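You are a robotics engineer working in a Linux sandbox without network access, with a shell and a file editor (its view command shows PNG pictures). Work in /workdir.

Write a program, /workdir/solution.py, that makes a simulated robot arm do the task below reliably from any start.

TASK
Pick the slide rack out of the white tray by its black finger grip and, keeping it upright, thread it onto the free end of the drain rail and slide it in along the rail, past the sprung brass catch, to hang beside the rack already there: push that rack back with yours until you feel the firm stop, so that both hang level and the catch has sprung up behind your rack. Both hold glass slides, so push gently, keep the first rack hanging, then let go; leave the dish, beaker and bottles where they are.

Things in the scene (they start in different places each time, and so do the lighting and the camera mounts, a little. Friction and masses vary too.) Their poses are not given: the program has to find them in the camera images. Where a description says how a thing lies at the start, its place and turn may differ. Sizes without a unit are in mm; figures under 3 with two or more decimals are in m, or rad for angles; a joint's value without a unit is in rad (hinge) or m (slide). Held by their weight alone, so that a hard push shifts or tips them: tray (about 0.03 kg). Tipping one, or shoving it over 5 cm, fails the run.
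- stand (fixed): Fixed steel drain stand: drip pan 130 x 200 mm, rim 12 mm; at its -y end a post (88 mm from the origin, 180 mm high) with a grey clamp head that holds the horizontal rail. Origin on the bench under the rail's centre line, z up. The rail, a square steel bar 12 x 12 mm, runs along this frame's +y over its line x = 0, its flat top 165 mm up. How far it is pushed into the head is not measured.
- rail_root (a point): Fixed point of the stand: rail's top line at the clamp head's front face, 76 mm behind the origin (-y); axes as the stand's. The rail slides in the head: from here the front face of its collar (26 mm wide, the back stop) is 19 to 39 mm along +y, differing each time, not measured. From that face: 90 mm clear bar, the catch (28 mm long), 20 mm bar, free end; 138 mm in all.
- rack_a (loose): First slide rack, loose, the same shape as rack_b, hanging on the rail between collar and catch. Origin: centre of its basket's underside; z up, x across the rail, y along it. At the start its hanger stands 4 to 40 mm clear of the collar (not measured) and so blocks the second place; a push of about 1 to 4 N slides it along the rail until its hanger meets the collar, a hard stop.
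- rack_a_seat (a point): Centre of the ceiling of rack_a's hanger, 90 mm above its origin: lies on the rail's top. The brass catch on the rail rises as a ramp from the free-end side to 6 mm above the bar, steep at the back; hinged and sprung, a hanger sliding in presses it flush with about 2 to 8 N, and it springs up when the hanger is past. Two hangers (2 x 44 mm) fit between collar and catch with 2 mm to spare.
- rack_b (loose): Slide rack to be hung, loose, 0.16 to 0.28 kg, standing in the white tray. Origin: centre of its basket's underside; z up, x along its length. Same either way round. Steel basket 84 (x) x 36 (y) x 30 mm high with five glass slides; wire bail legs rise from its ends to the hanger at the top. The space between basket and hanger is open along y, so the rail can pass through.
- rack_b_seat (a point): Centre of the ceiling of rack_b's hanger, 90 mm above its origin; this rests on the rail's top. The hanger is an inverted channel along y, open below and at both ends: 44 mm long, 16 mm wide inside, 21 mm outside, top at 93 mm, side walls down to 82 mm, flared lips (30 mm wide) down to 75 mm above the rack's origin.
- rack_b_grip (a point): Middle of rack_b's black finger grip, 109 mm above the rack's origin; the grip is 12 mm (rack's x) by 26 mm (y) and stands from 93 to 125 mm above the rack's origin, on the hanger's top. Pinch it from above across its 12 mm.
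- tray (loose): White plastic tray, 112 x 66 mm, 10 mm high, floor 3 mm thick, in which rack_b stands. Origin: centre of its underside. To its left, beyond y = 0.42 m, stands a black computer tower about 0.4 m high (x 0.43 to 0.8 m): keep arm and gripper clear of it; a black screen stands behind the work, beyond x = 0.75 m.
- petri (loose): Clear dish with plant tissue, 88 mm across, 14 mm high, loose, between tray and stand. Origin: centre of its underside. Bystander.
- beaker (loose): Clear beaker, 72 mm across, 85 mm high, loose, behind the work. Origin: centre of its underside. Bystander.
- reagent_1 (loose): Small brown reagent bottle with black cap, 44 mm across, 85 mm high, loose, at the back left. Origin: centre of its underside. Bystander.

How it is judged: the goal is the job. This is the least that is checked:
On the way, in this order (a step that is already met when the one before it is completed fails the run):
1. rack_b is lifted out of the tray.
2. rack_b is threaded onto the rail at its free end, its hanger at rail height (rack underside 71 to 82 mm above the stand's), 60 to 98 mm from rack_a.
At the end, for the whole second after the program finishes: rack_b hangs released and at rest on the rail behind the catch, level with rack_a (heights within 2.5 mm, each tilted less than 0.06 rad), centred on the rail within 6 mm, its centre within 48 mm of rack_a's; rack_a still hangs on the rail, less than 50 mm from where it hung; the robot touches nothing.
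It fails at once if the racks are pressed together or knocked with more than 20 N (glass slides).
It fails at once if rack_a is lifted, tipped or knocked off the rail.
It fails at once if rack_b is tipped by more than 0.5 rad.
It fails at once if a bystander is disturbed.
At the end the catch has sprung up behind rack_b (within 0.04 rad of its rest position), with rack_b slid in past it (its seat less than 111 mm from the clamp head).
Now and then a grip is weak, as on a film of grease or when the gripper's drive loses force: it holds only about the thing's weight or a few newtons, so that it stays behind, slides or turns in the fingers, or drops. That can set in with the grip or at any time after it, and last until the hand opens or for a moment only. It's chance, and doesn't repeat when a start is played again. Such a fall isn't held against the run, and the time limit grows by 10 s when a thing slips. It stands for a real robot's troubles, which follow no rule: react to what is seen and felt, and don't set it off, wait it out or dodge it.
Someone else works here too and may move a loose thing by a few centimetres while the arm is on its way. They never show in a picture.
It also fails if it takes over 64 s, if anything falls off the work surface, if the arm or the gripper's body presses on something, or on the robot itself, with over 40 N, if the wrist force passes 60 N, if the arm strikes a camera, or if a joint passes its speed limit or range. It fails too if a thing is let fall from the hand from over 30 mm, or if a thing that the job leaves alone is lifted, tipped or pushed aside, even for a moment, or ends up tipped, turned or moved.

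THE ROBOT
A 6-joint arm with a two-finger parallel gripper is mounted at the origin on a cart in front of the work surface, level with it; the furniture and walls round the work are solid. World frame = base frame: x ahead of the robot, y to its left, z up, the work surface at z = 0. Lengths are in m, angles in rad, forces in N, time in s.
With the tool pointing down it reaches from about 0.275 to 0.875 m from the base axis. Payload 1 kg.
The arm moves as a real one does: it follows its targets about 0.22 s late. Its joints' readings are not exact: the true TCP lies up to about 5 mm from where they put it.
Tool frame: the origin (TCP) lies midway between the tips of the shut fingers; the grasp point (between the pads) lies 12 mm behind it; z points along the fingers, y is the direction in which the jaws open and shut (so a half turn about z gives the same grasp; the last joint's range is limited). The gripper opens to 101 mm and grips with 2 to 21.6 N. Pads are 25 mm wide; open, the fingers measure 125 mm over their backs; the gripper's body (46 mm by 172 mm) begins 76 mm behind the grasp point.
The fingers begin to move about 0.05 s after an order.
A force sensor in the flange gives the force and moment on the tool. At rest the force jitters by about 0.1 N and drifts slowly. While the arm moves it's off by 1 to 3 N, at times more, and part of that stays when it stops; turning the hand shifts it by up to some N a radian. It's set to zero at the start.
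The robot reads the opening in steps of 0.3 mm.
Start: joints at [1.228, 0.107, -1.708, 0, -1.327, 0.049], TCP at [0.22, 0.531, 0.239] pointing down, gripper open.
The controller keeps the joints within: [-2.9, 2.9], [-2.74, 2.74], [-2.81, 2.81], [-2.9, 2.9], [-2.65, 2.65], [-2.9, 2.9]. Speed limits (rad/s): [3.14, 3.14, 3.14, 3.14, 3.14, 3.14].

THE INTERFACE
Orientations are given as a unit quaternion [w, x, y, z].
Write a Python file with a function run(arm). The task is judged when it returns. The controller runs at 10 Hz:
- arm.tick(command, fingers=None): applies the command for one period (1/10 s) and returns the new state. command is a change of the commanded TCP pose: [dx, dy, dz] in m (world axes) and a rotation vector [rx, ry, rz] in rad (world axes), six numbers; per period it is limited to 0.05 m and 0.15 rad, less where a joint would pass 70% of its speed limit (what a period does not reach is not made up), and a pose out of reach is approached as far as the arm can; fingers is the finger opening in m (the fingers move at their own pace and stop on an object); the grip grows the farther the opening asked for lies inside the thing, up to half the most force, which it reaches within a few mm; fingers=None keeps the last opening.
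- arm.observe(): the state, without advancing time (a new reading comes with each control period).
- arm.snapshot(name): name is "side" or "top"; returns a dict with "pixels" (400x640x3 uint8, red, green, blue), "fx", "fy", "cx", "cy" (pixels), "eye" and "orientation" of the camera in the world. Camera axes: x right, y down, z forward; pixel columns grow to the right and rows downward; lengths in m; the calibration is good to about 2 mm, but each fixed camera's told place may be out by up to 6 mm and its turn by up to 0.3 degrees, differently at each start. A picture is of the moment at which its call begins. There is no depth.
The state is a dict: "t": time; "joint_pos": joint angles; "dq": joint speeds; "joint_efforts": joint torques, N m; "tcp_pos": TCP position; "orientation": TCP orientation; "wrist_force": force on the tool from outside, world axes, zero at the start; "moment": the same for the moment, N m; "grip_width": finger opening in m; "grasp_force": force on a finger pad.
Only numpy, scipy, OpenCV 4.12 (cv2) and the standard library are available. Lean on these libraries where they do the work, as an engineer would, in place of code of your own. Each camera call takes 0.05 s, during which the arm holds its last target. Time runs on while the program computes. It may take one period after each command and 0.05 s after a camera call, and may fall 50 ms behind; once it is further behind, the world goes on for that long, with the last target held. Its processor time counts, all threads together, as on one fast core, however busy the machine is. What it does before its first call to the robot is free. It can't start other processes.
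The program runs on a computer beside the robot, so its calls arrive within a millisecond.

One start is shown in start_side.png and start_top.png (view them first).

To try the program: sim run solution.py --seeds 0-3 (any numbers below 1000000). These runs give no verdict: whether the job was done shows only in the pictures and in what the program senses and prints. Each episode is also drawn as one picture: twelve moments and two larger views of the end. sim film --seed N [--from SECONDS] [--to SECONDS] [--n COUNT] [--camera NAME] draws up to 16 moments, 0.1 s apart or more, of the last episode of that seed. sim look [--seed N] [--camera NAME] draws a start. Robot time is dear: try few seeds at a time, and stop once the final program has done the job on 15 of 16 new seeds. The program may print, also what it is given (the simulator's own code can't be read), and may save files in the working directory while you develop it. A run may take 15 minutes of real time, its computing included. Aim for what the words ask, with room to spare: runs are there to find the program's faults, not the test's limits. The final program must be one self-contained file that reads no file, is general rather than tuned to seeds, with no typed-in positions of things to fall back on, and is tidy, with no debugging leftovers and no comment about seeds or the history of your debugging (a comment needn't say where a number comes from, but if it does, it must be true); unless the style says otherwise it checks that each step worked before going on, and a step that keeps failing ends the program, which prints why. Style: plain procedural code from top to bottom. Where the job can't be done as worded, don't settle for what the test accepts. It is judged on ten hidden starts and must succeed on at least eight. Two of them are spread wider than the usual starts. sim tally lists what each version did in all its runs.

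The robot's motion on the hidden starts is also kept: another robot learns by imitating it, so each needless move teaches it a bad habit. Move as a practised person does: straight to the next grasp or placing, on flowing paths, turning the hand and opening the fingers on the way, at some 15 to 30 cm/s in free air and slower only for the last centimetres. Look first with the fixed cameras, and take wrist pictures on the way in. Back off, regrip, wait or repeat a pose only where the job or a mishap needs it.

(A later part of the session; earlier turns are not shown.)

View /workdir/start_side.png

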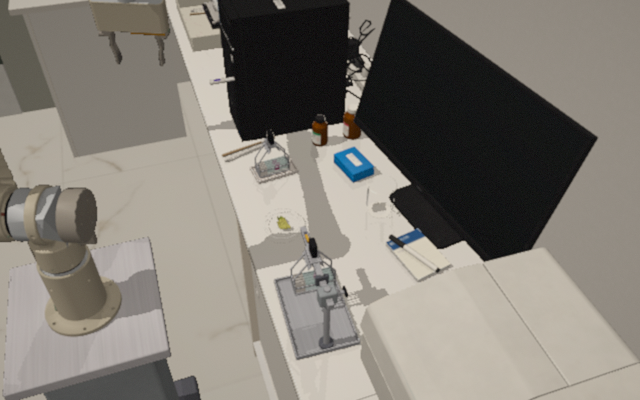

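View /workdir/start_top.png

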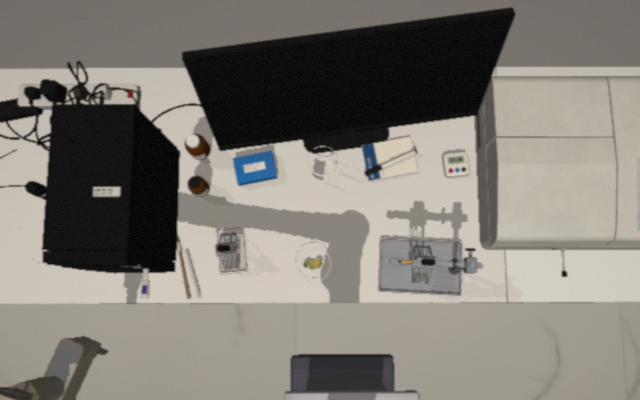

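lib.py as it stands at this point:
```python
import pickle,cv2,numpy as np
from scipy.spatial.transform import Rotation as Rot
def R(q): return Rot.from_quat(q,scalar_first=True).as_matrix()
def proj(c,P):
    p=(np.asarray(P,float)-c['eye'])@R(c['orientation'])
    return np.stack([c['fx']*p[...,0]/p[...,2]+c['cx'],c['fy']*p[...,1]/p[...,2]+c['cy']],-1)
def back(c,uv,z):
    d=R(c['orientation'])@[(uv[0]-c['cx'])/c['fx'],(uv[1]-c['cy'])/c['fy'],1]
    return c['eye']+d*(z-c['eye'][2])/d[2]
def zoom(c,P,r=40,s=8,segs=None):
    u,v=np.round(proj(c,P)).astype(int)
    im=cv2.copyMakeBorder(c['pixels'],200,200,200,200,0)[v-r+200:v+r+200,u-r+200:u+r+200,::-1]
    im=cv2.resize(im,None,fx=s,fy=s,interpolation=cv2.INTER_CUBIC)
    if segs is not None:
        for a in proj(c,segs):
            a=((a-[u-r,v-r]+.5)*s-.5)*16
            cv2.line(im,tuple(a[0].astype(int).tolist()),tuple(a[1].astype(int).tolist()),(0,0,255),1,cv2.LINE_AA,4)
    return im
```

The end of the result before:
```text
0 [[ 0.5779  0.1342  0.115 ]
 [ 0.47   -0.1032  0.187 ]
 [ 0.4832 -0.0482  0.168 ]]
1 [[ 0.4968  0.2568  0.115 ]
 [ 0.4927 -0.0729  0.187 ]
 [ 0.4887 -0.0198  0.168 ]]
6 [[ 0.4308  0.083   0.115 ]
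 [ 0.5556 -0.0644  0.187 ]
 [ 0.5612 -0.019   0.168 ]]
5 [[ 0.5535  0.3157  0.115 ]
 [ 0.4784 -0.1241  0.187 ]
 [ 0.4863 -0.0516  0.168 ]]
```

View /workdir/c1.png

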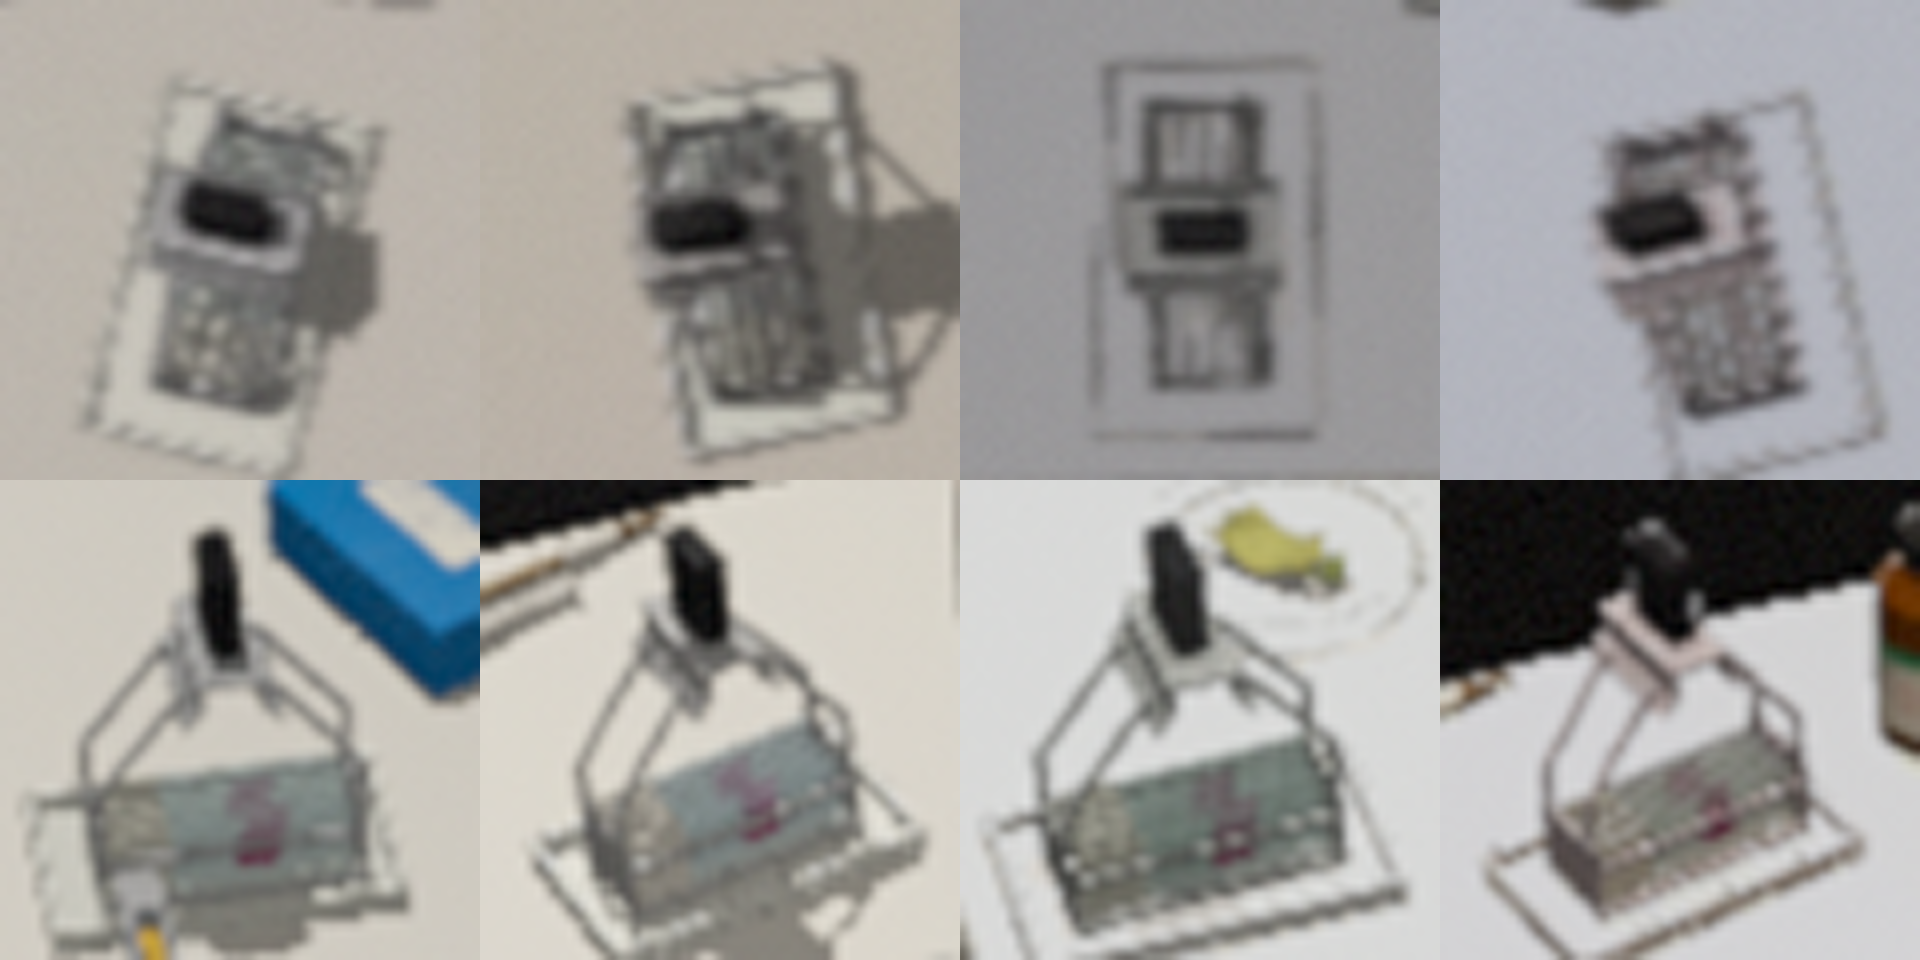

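```bash
cd /workdir; cat > ex1.py <<'E'
import numpy as np, pickle
from scipy.spatial.transform import Rotation as Rot
def run(arm):
    L=[];I=[]
    s=arm.observe();L.append((s,s['tcp_pos'].copy()))
    c=dict(p=s['tcp_pos'].copy(),R=Rot.from_quat(s['orientation'],scalar_first=True))
    def down(y): return Rot.from_euler('z',y+np.pi/2)*Rot.from_euler('x',np.pi)
    def step(p,R,f=None):
        s=arm.tick(np.r_[p-c['p'],(R*c['R'].inv()).as_rotvec()],f);c['p']=np.array(p);c['R']=R;L.append((s,c['p']))
    def snap(tag): I.append((tag,arm.observe(),arm.snapshot('side'),arm.snapshot('top')))
    def move(p,y,n,via=None,f=None,w=0):
        p0=c['p'];R0=c['R'];p=np.array(p);v=(p0+p)/2 if via is None else np.array(via);rv=(down(y)*R0.inv()).as_rotvec()
        for k in range(1,n+1):
            u=k/n;u=u*u*(3-2*u)
            step((1-u)**2*p0+2*u*(1-u)*v+u*u*p,Rot.from_rotvec(rv*u)*R0,f)
        for k in range(w): step(c['p'],c['R'],f)
    snap('start')
    b=np.array([.4968,.2568]);yb=np.radians(9)
    move([*b,.16],yb,22,[.28,.28,.24],.05,6);snap('above')
    move([*b,.10],yb,8,None,None,6);snap('at')
    move([*b,.10],yb,1,None,0,10);snap('closed')
    move([*b,.19],yb,8,None,None,6);snap('up')
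    ys=np.radians(5);ax=np.array([-np.sin(ys),np.cos(ys)]);k=np.array([.4887,-.0198])
    move([*(k+ax*.075),.19],ys,12,None,None,8);snap('pre')
    move([*(k+ax*.040),.19],ys,8,None,None,8);snap('in')
    f0=L[-1][0]['wrist_force']
    for i in range(40):
        step(c['p']-[0,0,.0006],c['R'])
        if np.linalg.norm(L[-1][0]['wrist_force']-f0)>6: break
    for i in range(6): step(c['p'],c['R'])
    snap('down')
    pickle.dump((L,I),open('ex1.pkl','wb'))
E
sim run ex1.py --seeds 1; cat > v.py <<'E'
from lib import *
np.set_printoptions(precision=1,suppress=True,linewidth=200)
L,I=pickle.load(open('ex1.pkl','rb'))
for s,p in L: print('%.2f'%s['t'],p*1e3,(s['tcp_pos']-p)*1e3,s['wrist_force'],s['moment']*100,'%.1f %.1f'%(s['grip_width']*1e3,s['grasp_force']),np.degrees(np.arcsin(R(s['orientation'])[:2,2])))
A=[zoom(a,s['tcp_pos'],48,5) for t,s,a,b in I]
B=[zoom(b,s['tcp_pos'],80,3) for t,s,a,b in I]
cv2.imwrite('c1.png',np.vstack([np.hstack(A[:4]),np.hstack(A[4:])]))
cv2.imwrite('c2.png',np.vstack([np.hstack(B[:4]),np.hstack(B[4:])]))
E
python3 v.py
```

View /workdir/c1.png

View /workdir/c2.png

```text
seed 1: ran (17.0 s)
  peaks (forces smoothed over 0.04 s; joint_speed as a share of its limit): {'wrist_N': 0.92, 'joint_speed': 0.3}
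seed 1 drawn, picture: /workdir/pics/film_9_1.png
1 run
0.00 [218.8 531.3 233.1] [0. 0. 0.] [0. 0. 0.] [0.5 0.3 0.2] 100.8 0.0 [-0.3 -0.5]
0.20 [219.5 528.3 233.2] [-0.8  3.1 -0.1] [-0.   0.3 -0.5] [ 1.3  0.2 -0.1] 97.7 0.0 [-0.3 -0.5]
0.30 [221.7 519.7 233.4] [-2.8 10.7  0.2] [-0.2  1.4 -0.5] [3.4 1.9 0.7] 85.3 0.0 [-0.3 -0.4]
0.40 [225.4 506.4 233.6] [-4.9 20.   2.5] [0.2 1.2 0.3] [3.9 1.  0.7] 71.1 0.0 [-0.2 -0.2]
0.50 [230.6 489.2 233.6] [-7.6 28.5  4.2] [-0.2  1.6  0.4] [3.1 1.9 0.6] 57.0 0.0 [-0.1 -0.1]
0.60 [237.6 469.1 233.4] [-10.6  35.5   5.4] [ 0.3  1.3 -0.8] [ 1.8  2.9 -0.4] 50.9 0.0 [-0.  0.]
0.70 [246.3 447.1 232.7] [-13.9  41.3   6.9] [-0.1  0.7 -1.6] [1.5 3.3 0.2] 50.2 0.0 [-0.   0.1]
0.80 [257.  424.1 231.4] [-17.5  45.2   8.3] [-0.3  0.4 -0.3] [1.  2.7 0.5] 49.9 0.0 [0.  0.1]
0.90 [269.6 400.8 229.4] [-21.2  47.3  10. ] [0.2 1.6 0.2] [1.9 1.3 1. ] 49.9 0.0 [0.1 0.2]
1.00 [284.2 378.2 226.5] [-25.   47.7  11.9] [-0.1  0.4  1. ] [0.5 2.2 0.5] 49.9 0.0 [0.1 0.3]
1.10 [300.7 356.7 222.8] [-28.8  46.6  13.7] [-0.5  0.9 -0.6] [-1.   2.  -0.3] 49.9 0.0 [0.1 0.3]
1.20 [318.9 337.  218.3] [-32.6  44.3  15.6] [ 0.2  1.1 -0.4] [0.2 2.  0.1] 49.9 0.0 [0.2 0.4]
1.30 [338.5 319.4 212.9] [-36.1  40.9  17.3] [-0.2  1.2  1.6] [-0.1  1.4  0.4] 49.9 0.0 [0.2 0.4]
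1.40 [359.2 304.2 206.8] [-39.1  36.8  18.9] [ 1.2  0.9 -0.5] [-1.3  1.9 -1.1] 49.9 0.0 [0.2 0.4]
1.50 [380.5 291.3 200.2] [-41.4  32.2  20.6] [ 0.4  1.  -0.6] [-2.   2.8  0. ] 49.9 0.0 [0.2 0.5]
1.60 [402.  281.  193.3] [-42.9  27.   21.3] [ 0.1  2.2 -1. ] [-2.2  1.2 -1.1] 49.9 0.0 [0.2 0.5]
1.70 [422.8 272.9 186.3] [-43.7  21.7  20.9] [-0.   0.7 -0.7] [-1.8  1.6 -1.1] 49.9 0.0 [0.1 0.4]
1.80 [442.5 266.8 179.5] [-42.4  17.2  21.2] [-0.   2.3  0.6] [-1.2  0.5 -0.5] 49.9 0.0 [0.1 0.5]
1.90 [460.2 262.6 173.3] [-39.9  12.8  20.5] [1.8 1.4 0.4] [-1.4 -0.2 -1.2] 49.9 0.0 [0.1 0.5]
2.00 [475.2 259.7 167.9] [-35.8   9.   19. ] [ 1.2  1.7 -0.1] [ 0.3 -1.1 -1.2] 49.9 0.0 [0.1 0.5]
2.10 [486.8 258.  163.7] [-30.    5.9  16.9] [ 1.2  2.  -0.4] [-0.8 -0.8 -1.3] 49.9 0.0 [0.  0.5]
2.20 [494.2 257.1 161. ] [-22.7   3.3  14. ] [ 2.2  1.9 -1.2] [-1.2 -1.6 -2.2] 49.9 0.0 [0.  0.5]
2.30 [496.8 256.8 160. ] [-14.    1.3  10.5] [ 1.7  2.4 -0.2] [-0.1 -1.  -0.4] 49.9 0.0 [-0.   0.5]
2.40 [496.8 256.8 160. ] [-6.5  0.3  7.6] [1.6 2.1 0.1] [-0.7 -2.  -1.5] 49.9 0.0 [-0.   0.5]
2.50 [496.8 256.8 160. ] [-2.5  0.1  6.4] [ 0.8  2.2 -0.6] [ 0.4 -0.5 -0.2] 49.9 0.0 [-0.   0.5]
2.60 [496.8 256.8 160. ] [-0.7  0.3  6. ] [ 0.8  2.3 -0.8] [-0.2 -0.2 -0.6] 49.9 0.0 [0.  0.6]
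2.70 [496.8 256.8 160. ] [0.  0.4 5.9] [ 0.6  2.2 -0.3] [ 0.1  0.1 -0.9] 49.9 0.0 [0.  0.6]
2.80 [496.8 256.8 160. ] [0.4 0.4 5.7] [ 0.6  2.4 -0.6] [-0.3  1.  -1. ] 49.9 0.0 [0.  0.6]
2.90 [496.8 256.8 160. ] [0.5 0.3 5.6] [ 0.4  2.4 -0.8] [0.3 1.2 0. ] 49.9 0.0 [0.  0.6]
3.10 [496.8 256.8 157.4] [0.7 0.2 8. ] [ 0.1  2.4 -0.2] [ 0.6  2.  -0. ] 49.9 0.0 [0.  0.6]
3.20 [496.8 256.8 150.6] [ 1.3  0.5 14.3] [ 1.   2.3 -0.2] [-0.   1.2 -0.8] 49.9 0.0 [0.1 0.6]
3.30 [496.8 256.8 141. ] [ 2.3  1.  21.5] [0.5 1.6 0.4] [ 0.9 -0.  -0.8] 49.9 0.0 [0.2 0.7]
3.40 [496.8 256.8 130. ] [ 1.8  0.8 25.5] [1.2 1.4 0.9] [ 1.6  0.2 -0.8] 49.9 0.0 [0.2 0.7]
3.50 [496.8 256.8 119. ] [ 1.2  0.4 26.8] [ 1.6  2.4 -1.2] [-1.4  0.6 -3.3] 49.9 0.0 [0.  0.6]
3.60 [496.8 256.8 109.4] [ 0.9  0.2 26.1] [ 1.7  1.6 -1. ] [ 0.3  0.2 -2.5] 49.9 0.0 [0.  0.6]
3.70 [496.8 256.8 102.6] [ 0.7  0.1 22.6] [ 1.1  1.7 -1.4] [-0.7  0.1 -1.7] 49.9 0.0 [-0.   0.5]
3.80 [496.8 256.8 100. ] [ 0.5 -0.  16.3] [ 1.6  2.5 -0.5] [ 0.6  0.  -1.5] 49.9 0.0 [-0.1  0.5]
3.90 [496.8 256.8 100. ] [ 0.4 -0.1 10.3] [0.6 2.  0.3] [ 1.5  0.2 -1.6] 49.9 0.0 [-0.1  0.5]
4.00 [496.8 256.8 100. ] [0.7 0.1 7.6] [ 0.9  2.2 -0.2] [ 0.7  1.4 -1.1] 49.9 0.0 [-0.   0.6]
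4.10 [496.8 256.8 100. ] [1.1 0.3 6.7] [ 0.8  2.5 -0.8] [ 0.6 -0.1 -1.1] 49.9 0.0 [0.1 0.6]
4.20 [496.8 256.8 100. ] [1.1 0.3 6.3] [ 1.   2.  -0.4] [-0.5  0.3 -1.3] 49.9 0.0 [0.1 0.6]
4.30 [496.8 256.8 100. ] [1.  0.3 6. ] [ 0.7  2.3 -0.3] [ 0.3  0.8 -0.7] 49.9 0.0 [0.1 0.6]
4.40 [496.8 256.8 100. ] [1.  0.2 5.8] [ 0.6  2.2 -0.4] [-0.3  0.8 -0.9] 49.9 0.0 [0.1 0.6]
4.60 [496.8 256.8 100. ] [0.9 0.2 5.5] [ 0.9  2.  -0.7] [-0.1  1.5 -0.7] 46.8 0.0 [0.  0.6]
4.70 [496.8 256.8 100. ] [0.8 0.2 5.5] [ 0.4  1.9 -0.6] [-0.   1.1 -0.5] 34.4 0.0 [0.  0.6]
4.80 [496.8 256.8 100. ] [0.8 0.2 5.4] [ 0.9  2.4 -0.4] [ 0.1  1.1 -1.3] 20.6 0.0 [0.  0.6]
4.90 [496.8 256.8 100. ] [0.8 0.1 5.4] [ 0.6  2.  -0.2] [ 0.3  1.4 -1.2] 6.1 0.0 [0.  0.6]
5.00 [496.8 256.8 100. ] [0.8 0.1 5.4] [ 0.6  1.8 -0.4] [ 0.2  1.4 -0.6] 0.7 0.0 [0.  0.6]
5.10 [496.8 256.8 100. ] [0.8 0.1 5.4] [ 0.7  2.3 -0.8] [ 0.5  1.  -1. ] 0.3 0.0 [0.  0.6]
5.20 [496.8 256.8 100. ] [0.8 0.1 5.4] [ 0.7  2.1 -0.5] [-0.2  0.8 -1.4] 0.3 0.0 [0.  0.6]
5.30 [496.8 256.8 100. ] [0.8 0.1 5.4] [ 0.8  2.  -0.4] [ 0.1  0.7 -1. ] 0.3 0.0 [0.  0.6]
5.40 [496.8 256.8 100. ] [0.8 0.1 5.4] [ 0.7  1.9 -0.3] [ 0.   0.8 -1.4] 0.3 0.0 [0.  0.6]
5.50 [496.8 256.8 100. ] [0.8 0.1 5.4] [ 0.8  1.9 -0.3] [ 0.2  0.9 -0.9] 0.3 0.0 [0.  0.6]
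5.60 [496.8 256.8 100. ] [0.8 0.1 5.4] [ 0.6  2.1 -0.3] [ 0.7  0.7 -0.7] 0.3 0.0 [0.  0.6]
5.80 [496.8 256.8 103.9] [0.8 0.1 1.5] [ 0.7  2.1 -0.2] [ 0.1  1.3 -0.3] 0.3 0.0 [0.  0.6]
5.90 [496.8 256.8 114.1] [-0.  -0.3 -8.4] [ 0.6  2.7 -0.6] [ 1.7 -0.7 -0.1] 0.3 0.0 [-0.1  0.5]
6.00 [496.8 256.8 128.5] [ -1.4  -1.  -18.9] [-0.2  1.  -0.9] [-0.9  1.8 -0.6] 0.3 0.0 [-0.3  0.4]
6.10 [496.8 256.8 145. ] [ -0.3  -0.4 -24.6] [ 0.7  2.4 -1.4] [-1.7  0.2 -1.4] 0.3 0.0 [-0.1  0.5]
6.20 [496.8 256.8 161.5] [  0.7   0.2 -26.7] [ 0.2  3.1 -0.2] [ 0.2  0.9 -0.9] 0.3 0.0 [-0.   0.6]
6.30 [496.8 256.8 175.9] [  1.    0.4 -25.6] [ 1.3  2.2 -1.1] [-0.1  0.8 -1.3] 0.3 0.0 [0.  0.6]
6.40 [496.8 256.8 186.1] [  1.4   0.6 -20.4] [0.9 2.8 0.4] [ 0.6  1.1 -1.1] 0.3 0.0 [0.1 0.6]
6.50 [496.8 256.8 190. ] [  1.6   0.7 -11. ] [ 1.7  1.2 -0.3] [-0.3  0.  -2.7] 0.3 0.0 [0.1 0.7]
6.60 [496.8 256.8 190. ] [ 1.5  0.6 -2. ] [ 1.6  2.  -0.4] [-0.1  0.1 -2.3] 0.3 0.0 [0.2 0.7]
6.70 [496.8 256.8 190. ] [1.1 0.3 2.1] [0.5 1.5 0.2] [ 0.5  0.9 -1. ] 0.3 0.0 [0.1 0.6]
6.80 [496.8 256.8 190. ] [0.5 0.  3.4] [ 1.4  2.1 -0.9] [ 1.1  0.5 -2.1] 0.3 0.0 [-0.   0.6]
6.90 [496.8 256.8 190. ] [ 0.4 -0.   4. ] [ 1.5  2.3 -0.7] [-0.2  0.1 -2.4] 0.3 0.0 [-0.   0.5]
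7.00 [496.8 256.8 190. ] [0.5 0.  4.6] [ 2.1  2.3 -0.2] [ 0.8 -0.3 -3. ] 0.3 0.0 [-0.   0.5]
7.10 [496.8 256.8 190. ] [0.6 0.  4.9] [ 1.8  1.8 -0.5] [ 0.2 -0.1 -2.2] 0.3 0.0 [-0.   0.6]
7.30 [496.5 252.8 190. ] [1.  4.1 5.2] [ 1.4  1.7 -0.7] [-0.2 -0.5 -2.7] 0.3 0.0 [0.  0.6]
7.40 [495.7 241.8 190. ] [ 2.2 14.1  6. ] [ 1.6  2.1 -0.4] [ 2.3 -0.5 -2.3] 0.3 0.0 [0.1 0.6]
7.50 [494.5 225.3 190. ] [ 3.2 25.1  6.6] [1.1 2.9 0.7] [ 4.7  0.5 -0.5] 0.3 0.0 [0.1 0.7]
7.60 [493.  204.5 190. ] [ 3.6 34.8  6. ] [ 1.3  2.9 -0.9] [ 2.8  0.9 -1.4] 0.3 0.0 [0.1 0.6]
7.70 [491.3 180.9 190. ] [ 4.3 42.3  6. ] [1.3 2.  0.2] [ 3.7 -0.2 -2.4] 0.3 0.0 [0.1 0.6]
7.80 [489.5 155.9 190. ] [ 4.9 47.4  6.2] [0.5 2.  1. ] [ 1.9  0.9 -1.8] 0.3 0.0 [0.1 0.6]
7.90 [487.7 130.9 190. ] [ 5.3 49.8  6.4] [0.8 2.3 0. ] [ 2.   0.8 -1.4] 0.3 0.0 [0.1 0.6]
8.00 [486.  107.3 190. ] [ 5.6 49.5  6.6] [0.7 2.6 0.1] [-0.3  0.7 -2.3] 0.3 0.0 [0.1 0.6]
8.10 [484.5  86.5 190. ] [ 5.5 46.2  6.7] [0.7 1.8 0.3] [-0.7  1.2 -1.7] 0.3 0.0 [0.2 0.6]
8.20 [483.2  69.9 190. ] [ 4.9 40.   6.8] [ 1.1  3.2 -1. ] [-1.4  0.9 -1.3] 0.3 0.0 [0.2 0.6]
8.30 [482.5  58.9 190. ] [ 4.1 30.9  6.8] [0.8 2.1 0.4] [-3.1  1.1 -2. ] 0.3 0.0 [0.2 0.5]
8.40 [482.2  54.9 190. ] [ 3.  18.9  6.8] [ 1.7  1.8 -0.1] [-3.9  1.  -0.9] 0.3 0.0 [0.2 0.5]
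8.50 [482.2  54.9 190. ] [2.  8.7 6.6] [ 1.5  1.5 -0. ] [-2.8  0.9 -2.2] 0.3 0.0 [0.2 0.5]
8.60 [482.2  54.9 190. ] [1.3 3.8 6. ] [ 0.8  2.5 -0.4] [-1.7  0.7 -1.3] 0.3 0.0 [0.1 0.6]
8.70 [482.2  54.9 190. ] [1.1 1.8 5.7] [ 0.8  1.8 -0.2] [ 0.   1.7 -1.4] 0.3 0.0 [0.1 0.6]
8.80 [482.2  54.9 190. ] [0.9 1.1 5.5] [ 0.9  2.3 -0.3] [ 0.6  0.8 -0.9] 0.3 0.0 [0.1 0.6]
8.90 [482.2  54.9 190. ] [0.9 0.8 5.4] [0.9 2.2 0.4] [ 1.4  1.  -0.7] 0.3 0.0 [0.1 0.6]
9.00 [482.2  54.9 190. ] [0.8 0.6 5.4] [0.9 2.1 0.1] [0.8 1.1 0. ] 0.3 0.0 [0.1 0.6]
9.10 [482.2  54.9 190. ] [0.8 0.4 5.4] [ 0.8  2.1 -0.1] [ 1.  -0.  -0.8] 0.3 0.0 [0.1 0.6]
9.20 [482.2  54.9 190. ] [0.8 0.3 5.4] [1.  2.  0.1] [ 1.2  0.8 -1.1] 0.3 0.0 [0.1 0.6]
9.40 [482.3  53.4 190. ] [0.7 1.7 5.4] [ 0.9  2.2 -0.1] [ 2.2  0.2 -1.2] 0.3 0.0 [0.1 0.6]
9.50 [482.6  49.5 190. ] [0.4 5.  5.5] [ 1.3  2.1 -0. ] [ 2.4  0.7 -1.8] 0.3 0.0 [0.1 0.6]
9.60 [483.1  43.9 190. ] [0.1 8.6 5.5] [1.2 2.8 0.3] [ 2.3  0.9 -1.9] 0.3 0.0 [0.1 0.6]
9.70 [483.7  37.5 190. ] [-0.2 11.2  5.4] [1.5 2.5 0.4] [ 2.7  0.3 -1.6] 0.3 0.0 [0.1 0.6]
9.80 [484.2  31.1 190. ] [-0.3 12.5  5.4] [0.2 1.5 0.7] [1.1 0.8 0.3] 0.3 0.0 [0.1 0.6]
9.90 [484.7  25.5 190. ] [-0.3 12.2  5.4] [ 0.5  2.2 -0.6] [-0.6  1.1 -0.5] 0.3 0.0 [0.1 0.6]
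10.00 [485.1  21.5 190. ] [-0.3 10.2  5.4] [ 1.6  2.1 -0.7] [-0.3  0.4 -1.5] 0.3 0.0 [0.1 0.6]
10.10 [485.2  20.  190. ] [-0.1  6.7  5.4] [ 1.6  1.8 -0.2] [ 0.   0.4 -1.3] 0.3 0.0 [0.1 0.6]
10.20 [485.2  20.  190. ] [0.  3.2 5.2] [2.2 1.9 0.1] [-1.   0.4 -3.3] 0.3 0.0 [0.  0.6]
10.30 [485.2  20.  190. ] [0.1 1.4 4.9] [ 1.6  1.6 -0.6] [-1.2  0.9 -1.5] 0.3 0.0 [0.  0.6]
10.40 [485.2  20.  190. ] [0.4 0.7 5.1] [ 1.5  1.9 -0.2] [ 0.2  0.  -1.9] 0.3 0.0 [0.  0.6]
10.50 [485.2  20.  190. ] [0.6 0.5 5.3] [1.5 2.1 0.2] [ 1.3  0.2 -1.9] 0.3 0.0 [0.1 0.6]
10.60 [485.2  20.  190. ] [0.7 0.4 5.3] [ 1.8  2.1 -0.1] [ 0.3  0.6 -2.4] 0.3 0.0 [0.1 0.6]
10.70 [485.2  20.  190. ] [0.7 0.3 5.4] [1.6 2.1 0.1] [ 0.5  0.1 -2.4] 0.3 0.0 [0.1 0.6]
10.80 [485.2  20.  190. ] [0.8 0.3 5.4] [ 1.5  2.  -0. ] [ 0.4 -0.1 -2.4] 0.3 0.0 [0.1 0.6]
10.90 [485.2  20.  190. ] [0.8 0.2 5.4] [1.8 2.1 0.1] [ 2.3  0.3 -2.9] 0.3 0.0 [0.1 0.6]
11.10 [485.2  20.  189.4] [0.8 0.2 6. ] [1.8 2.1 0. ] [-0.1 -0.1 -2.6] 0.3 0.0 [0.1 0.6]
11.20 [485.2  20.  188.8] [0.8 0.2 6.5] [ 1.8  2.  -0. ] [ 1.   0.4 -1.6] 0.3 0.0 [0.1 0.6]
11.30 [485.2  20.  188.2] [1.  0.2 6.9] [ 1.5  1.8 -0.4] [ 0.2  0.6 -2.4] 0.3 0.0 [0.1 0.6]
11.40 [485.2  20.  187.6] [1.4 0.2 7.3] [1.8 1.8 0. ] [ 0.6  0.2 -2. ] 0.3 0.0 [0.1 0.6]
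11.50 [485.2  20.  187. ] [1.5 0.2 7.5] [1.8 1.5 0. ] [ 0.3 -0.1 -2. ] 0.3 0.0 [0.2 0.6]
11.60 [485.2  20.  186.4] [1.2 0.2 7.2] [ 1.4  2.  -0.2] [ 0.2  0.9 -2.1] 0.3 0.0 [0.1 0.6]
11.70 [485.2  20.  185.8] [1.  0.2 6.9] [ 1.1  1.3 -0.5] [-0.3  0.4 -1.6] 0.3 0.0 [0.1 0.6]
11.80 [485.2  20.  185.2] [0.9 0.2 6.8] [ 1.1  1.4 -0.6] [-0.3  0.2 -1. ] 0.3 0.0 [0.1 0.6]
11.90 [485.2  20.  184.6] [0.9 0.2 6.7] [ 1.2  1.4 -0.2] [-0.9  0.9 -1.7] 0.3 0.0 [0.1 0.6]
12.00 [485.2  20.  184. ] [0.8 0.2 6.7] [ 1.6  0.7 -0.5] [-0.1  0.2 -2.1] 0.3 0.0 [0.1 0.6]
12.10 [485.2  20.  183.4] [0.8 0.1 6.7] [ 1.5  1.2 -0.3] [ 0.9  0.7 -1.8] 0.3 0.0 [0.1 0.6]
12.20 [485.2  20.  182.8] [0.8 0.1 6.7] [ 1.4  1.5 -0.3] [ 0.6 -0.3 -2.2] 0.3 0.0 [0.1 0.6]
12.30 [485.2  20.  182.2] [0.8 0.2 6.7] [1.3 1.7 0.7] [ 1.6  0.  -1.1] 0.3 0.0 [0.1 0.6]
12.40 [485.2  20.  181.6] [0.8 0.2 6.7] [1.2 1.  0.4] [ 0.8  1.1 -2.1] 0.3 0.0 [0.1 0.6]
12.50 [485.2  20.  181. ] [0.8 0.2 6.7] [1.  1.7 0.8] [ 2.5  0.4 -1.1] 0.3 0.0 [0.1 0.6]
12.60 [485.2  20.  180.4] [0.8 0.2 6.7] [0.9 1.8 1.1] [ 2.8  0.4 -0.8] 0.3 0.0 [0.1 0.6]
12.70 [485.2  20.  179.8] [0.8 0.2 6.7] [0.7 2.1 1.3] [ 2.8  0.8 -0.7] 0.3 0.0 [0.1 0.6]
12.80 [485.2  20.  179.2] [0.8 0.2 6.7] [0.7 2.  0.7] [ 1.8  0.5 -1. ] 0.3 0.0 [0.1 0.6]
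12.90 [485.2  20.  178.6] [0.8 0.2 6.7] [1.4 2.2 0.4] [ 1.5  0.7 -1. ] 0.3 0.0 [0.1 0.6]
13.00 [485.2  20.  178. ] [0.8 0.2 6.7] [1.3 1.2 0.5] [ 1.1  0.8 -1.6] 0.3 0.0 [0.1 0.6]
13.10 [485.2  20.  177.4] [0.8 0.1 6.7] [1.1 1.7 0.4] [ 1.3  0.7 -1.3] 0.3 0.0 [0.1 0.6]
13.20 [485.2  20.  176.8] [0.8 0.1 6.7] [0.6 1.3 0.7] [ 1.3  1.  -1.3] 0.3 0.0 [0.1 0.6]
13.30 [485.2  20.  176.2] [0.8 0.2 6.7] [1.1 2.2 0.7] [ 1.8  0.5 -0.9] 0.3 0.0 [0.1 0.6]
13.40 [485.2  20.  175.6] [0.8 0.2 6.7] [1.3 1.4 0.7] [ 2.2  0.3 -1.7] 0.3 0.0 [0.1 0.6]
13.50 [485.2  20.  175. ] [0.8 0.2 6.7] [1.2 2.  0.9] [ 3.3  0.3 -2. ] 0.3 0.0 [0.1 0.6]
13.60 [485.2  20.  174.4] [0.8 0.2 6.7] [1.5 1.7 0.5] [ 1.6  0.  -1.9] 0.3 0.0 [0.1 0.6]
13.70 [485.2  20.  173.8] [0.8 0.2 6.7] [ 1.3  1.9 -0.1] [ 1.   0.6 -2.1] 0.3 0.0 [0.1 0.6]
13.80 [485.2  20.  173.2] [0.8 0.2 6.7] [ 1.8  2.  -0.3] [-0.3  0.5 -2. ] 0.3 0.0 [0.1 0.6]
13.90 [485.2  20.  172.6] [0.8 0.2 6.7] [ 1.2  2.4 -0.5] [-0.3  1.4 -1.3] 0.3 0.0 [0.1 0.6]
14.00 [485.2  20.  172. ] [0.8 0.2 6.7] [ 1.4  2.1 -0.2] [ 0.5  0.8 -1.6] 0.3 0.0 [0.1 0.6]
14.10 [485.2  20.  171.4] [0.8 0.2 6.7] [ 0.9  2.3 -0. ] [ 0.8  0.7 -1.7] 0.3 0.0 [0.1 0.6]
14.20 [485.2  20.  170.8] [0.8 0.2 6.7] [1.6 2.3 0.1] [ 0.9  0.3 -1.8] 0.3 0.0 [0.1 0.6]
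14.30 [485.2  20.  170.2] [0.8 0.1 6.7] [ 1.1  2.  -0.1] [ 0.7  0.9 -1.3] 0.3 0.0 [0.1 0.6]
14.40 [485.2  20.  169.6] [0.8 0.2 6.7] [0.7 2.  0. ] [ 0.7  0.9 -0.6] 0.3 0.0 [0.1 0.6]
14.50 [485.2  20.  169. ] [0.8 0.2 6.7] [ 0.6  2.3 -0.6] [ 0.   0.5 -0.9] 0.3 0.0 [0.1 0.6]
14.60 [485.2  20.  168.4] [0.8 0.2 6.7] [ 1.3  2.3 -0.4] [ 1.   0.6 -1.3] 0.3 0.0 [0.1 0.6]
14.70 [485.2  20.  167.8] [0.8 0.2 6.7] [ 1.5  2.2 -0.1] [ 0.7  0.6 -1. ] 0.3 0.0 [0.1 0.6]
14.80 [485.2  20.  167.2] [0.8 0.2 6.7] [ 1.1  2.  -0.1] [ 1.   0.1 -1.3] 0.3 0.0 [0.1 0.6]
14.90 [485.2  20.  166.6] [0.8 0.2 6.7] [ 1.   2.4 -0.1] [ 1.4  0.7 -1. ] 0.3 0.0 [0.1 0.6]
15.00 [485.2  20.  166. ] [0.8 0.2 6.7] [1.2 1.6 0.1] [ 0.7  0.  -1.5] 0.3 0.0 [0.1 0.6]
15.10 [485.2  20.  166. ] [0.8 0.2 6.1] [0.9 0.9 0.3] [ 0.8  0.4 -0.3] 0.3 0.0 [0.1 0.6]
15.20 [485.2  20.  166. ] [0.7 0.1 5.7] [ 1.1  1.2 -0. ] [ 0.9  1.5 -1. ] 0.3 0.0 [0.1 0.6]
15.30 [485.2  20.  166. ] [0.8 0.1 5.5] [ 0.6  1.5 -0.3] [ 0.2  0.9 -1.9] 0.3 0.0 [0.1 0.6]
15.40 [485.2  20.  166. ] [0.8 0.2 5.5] [ 1.2  1.5 -0.1] [ 0.8  0.4 -1.5] 0.3 0.0 [0.1 0.6]
15.50 [485.2  20.  166. ] [0.8 0.2 5.5] [ 1.1  1.2 -0.2] [-0.1  0.5 -1.5] 0.3 0.0 [0.1 0.6]
15.60 [485.2  20.  166. ] [0.8 0.2 5.5] [ 1.   1.2 -0.1] [ 0.3  1.4 -1. ] 0.3 0.0 [0.1 0.6]
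```

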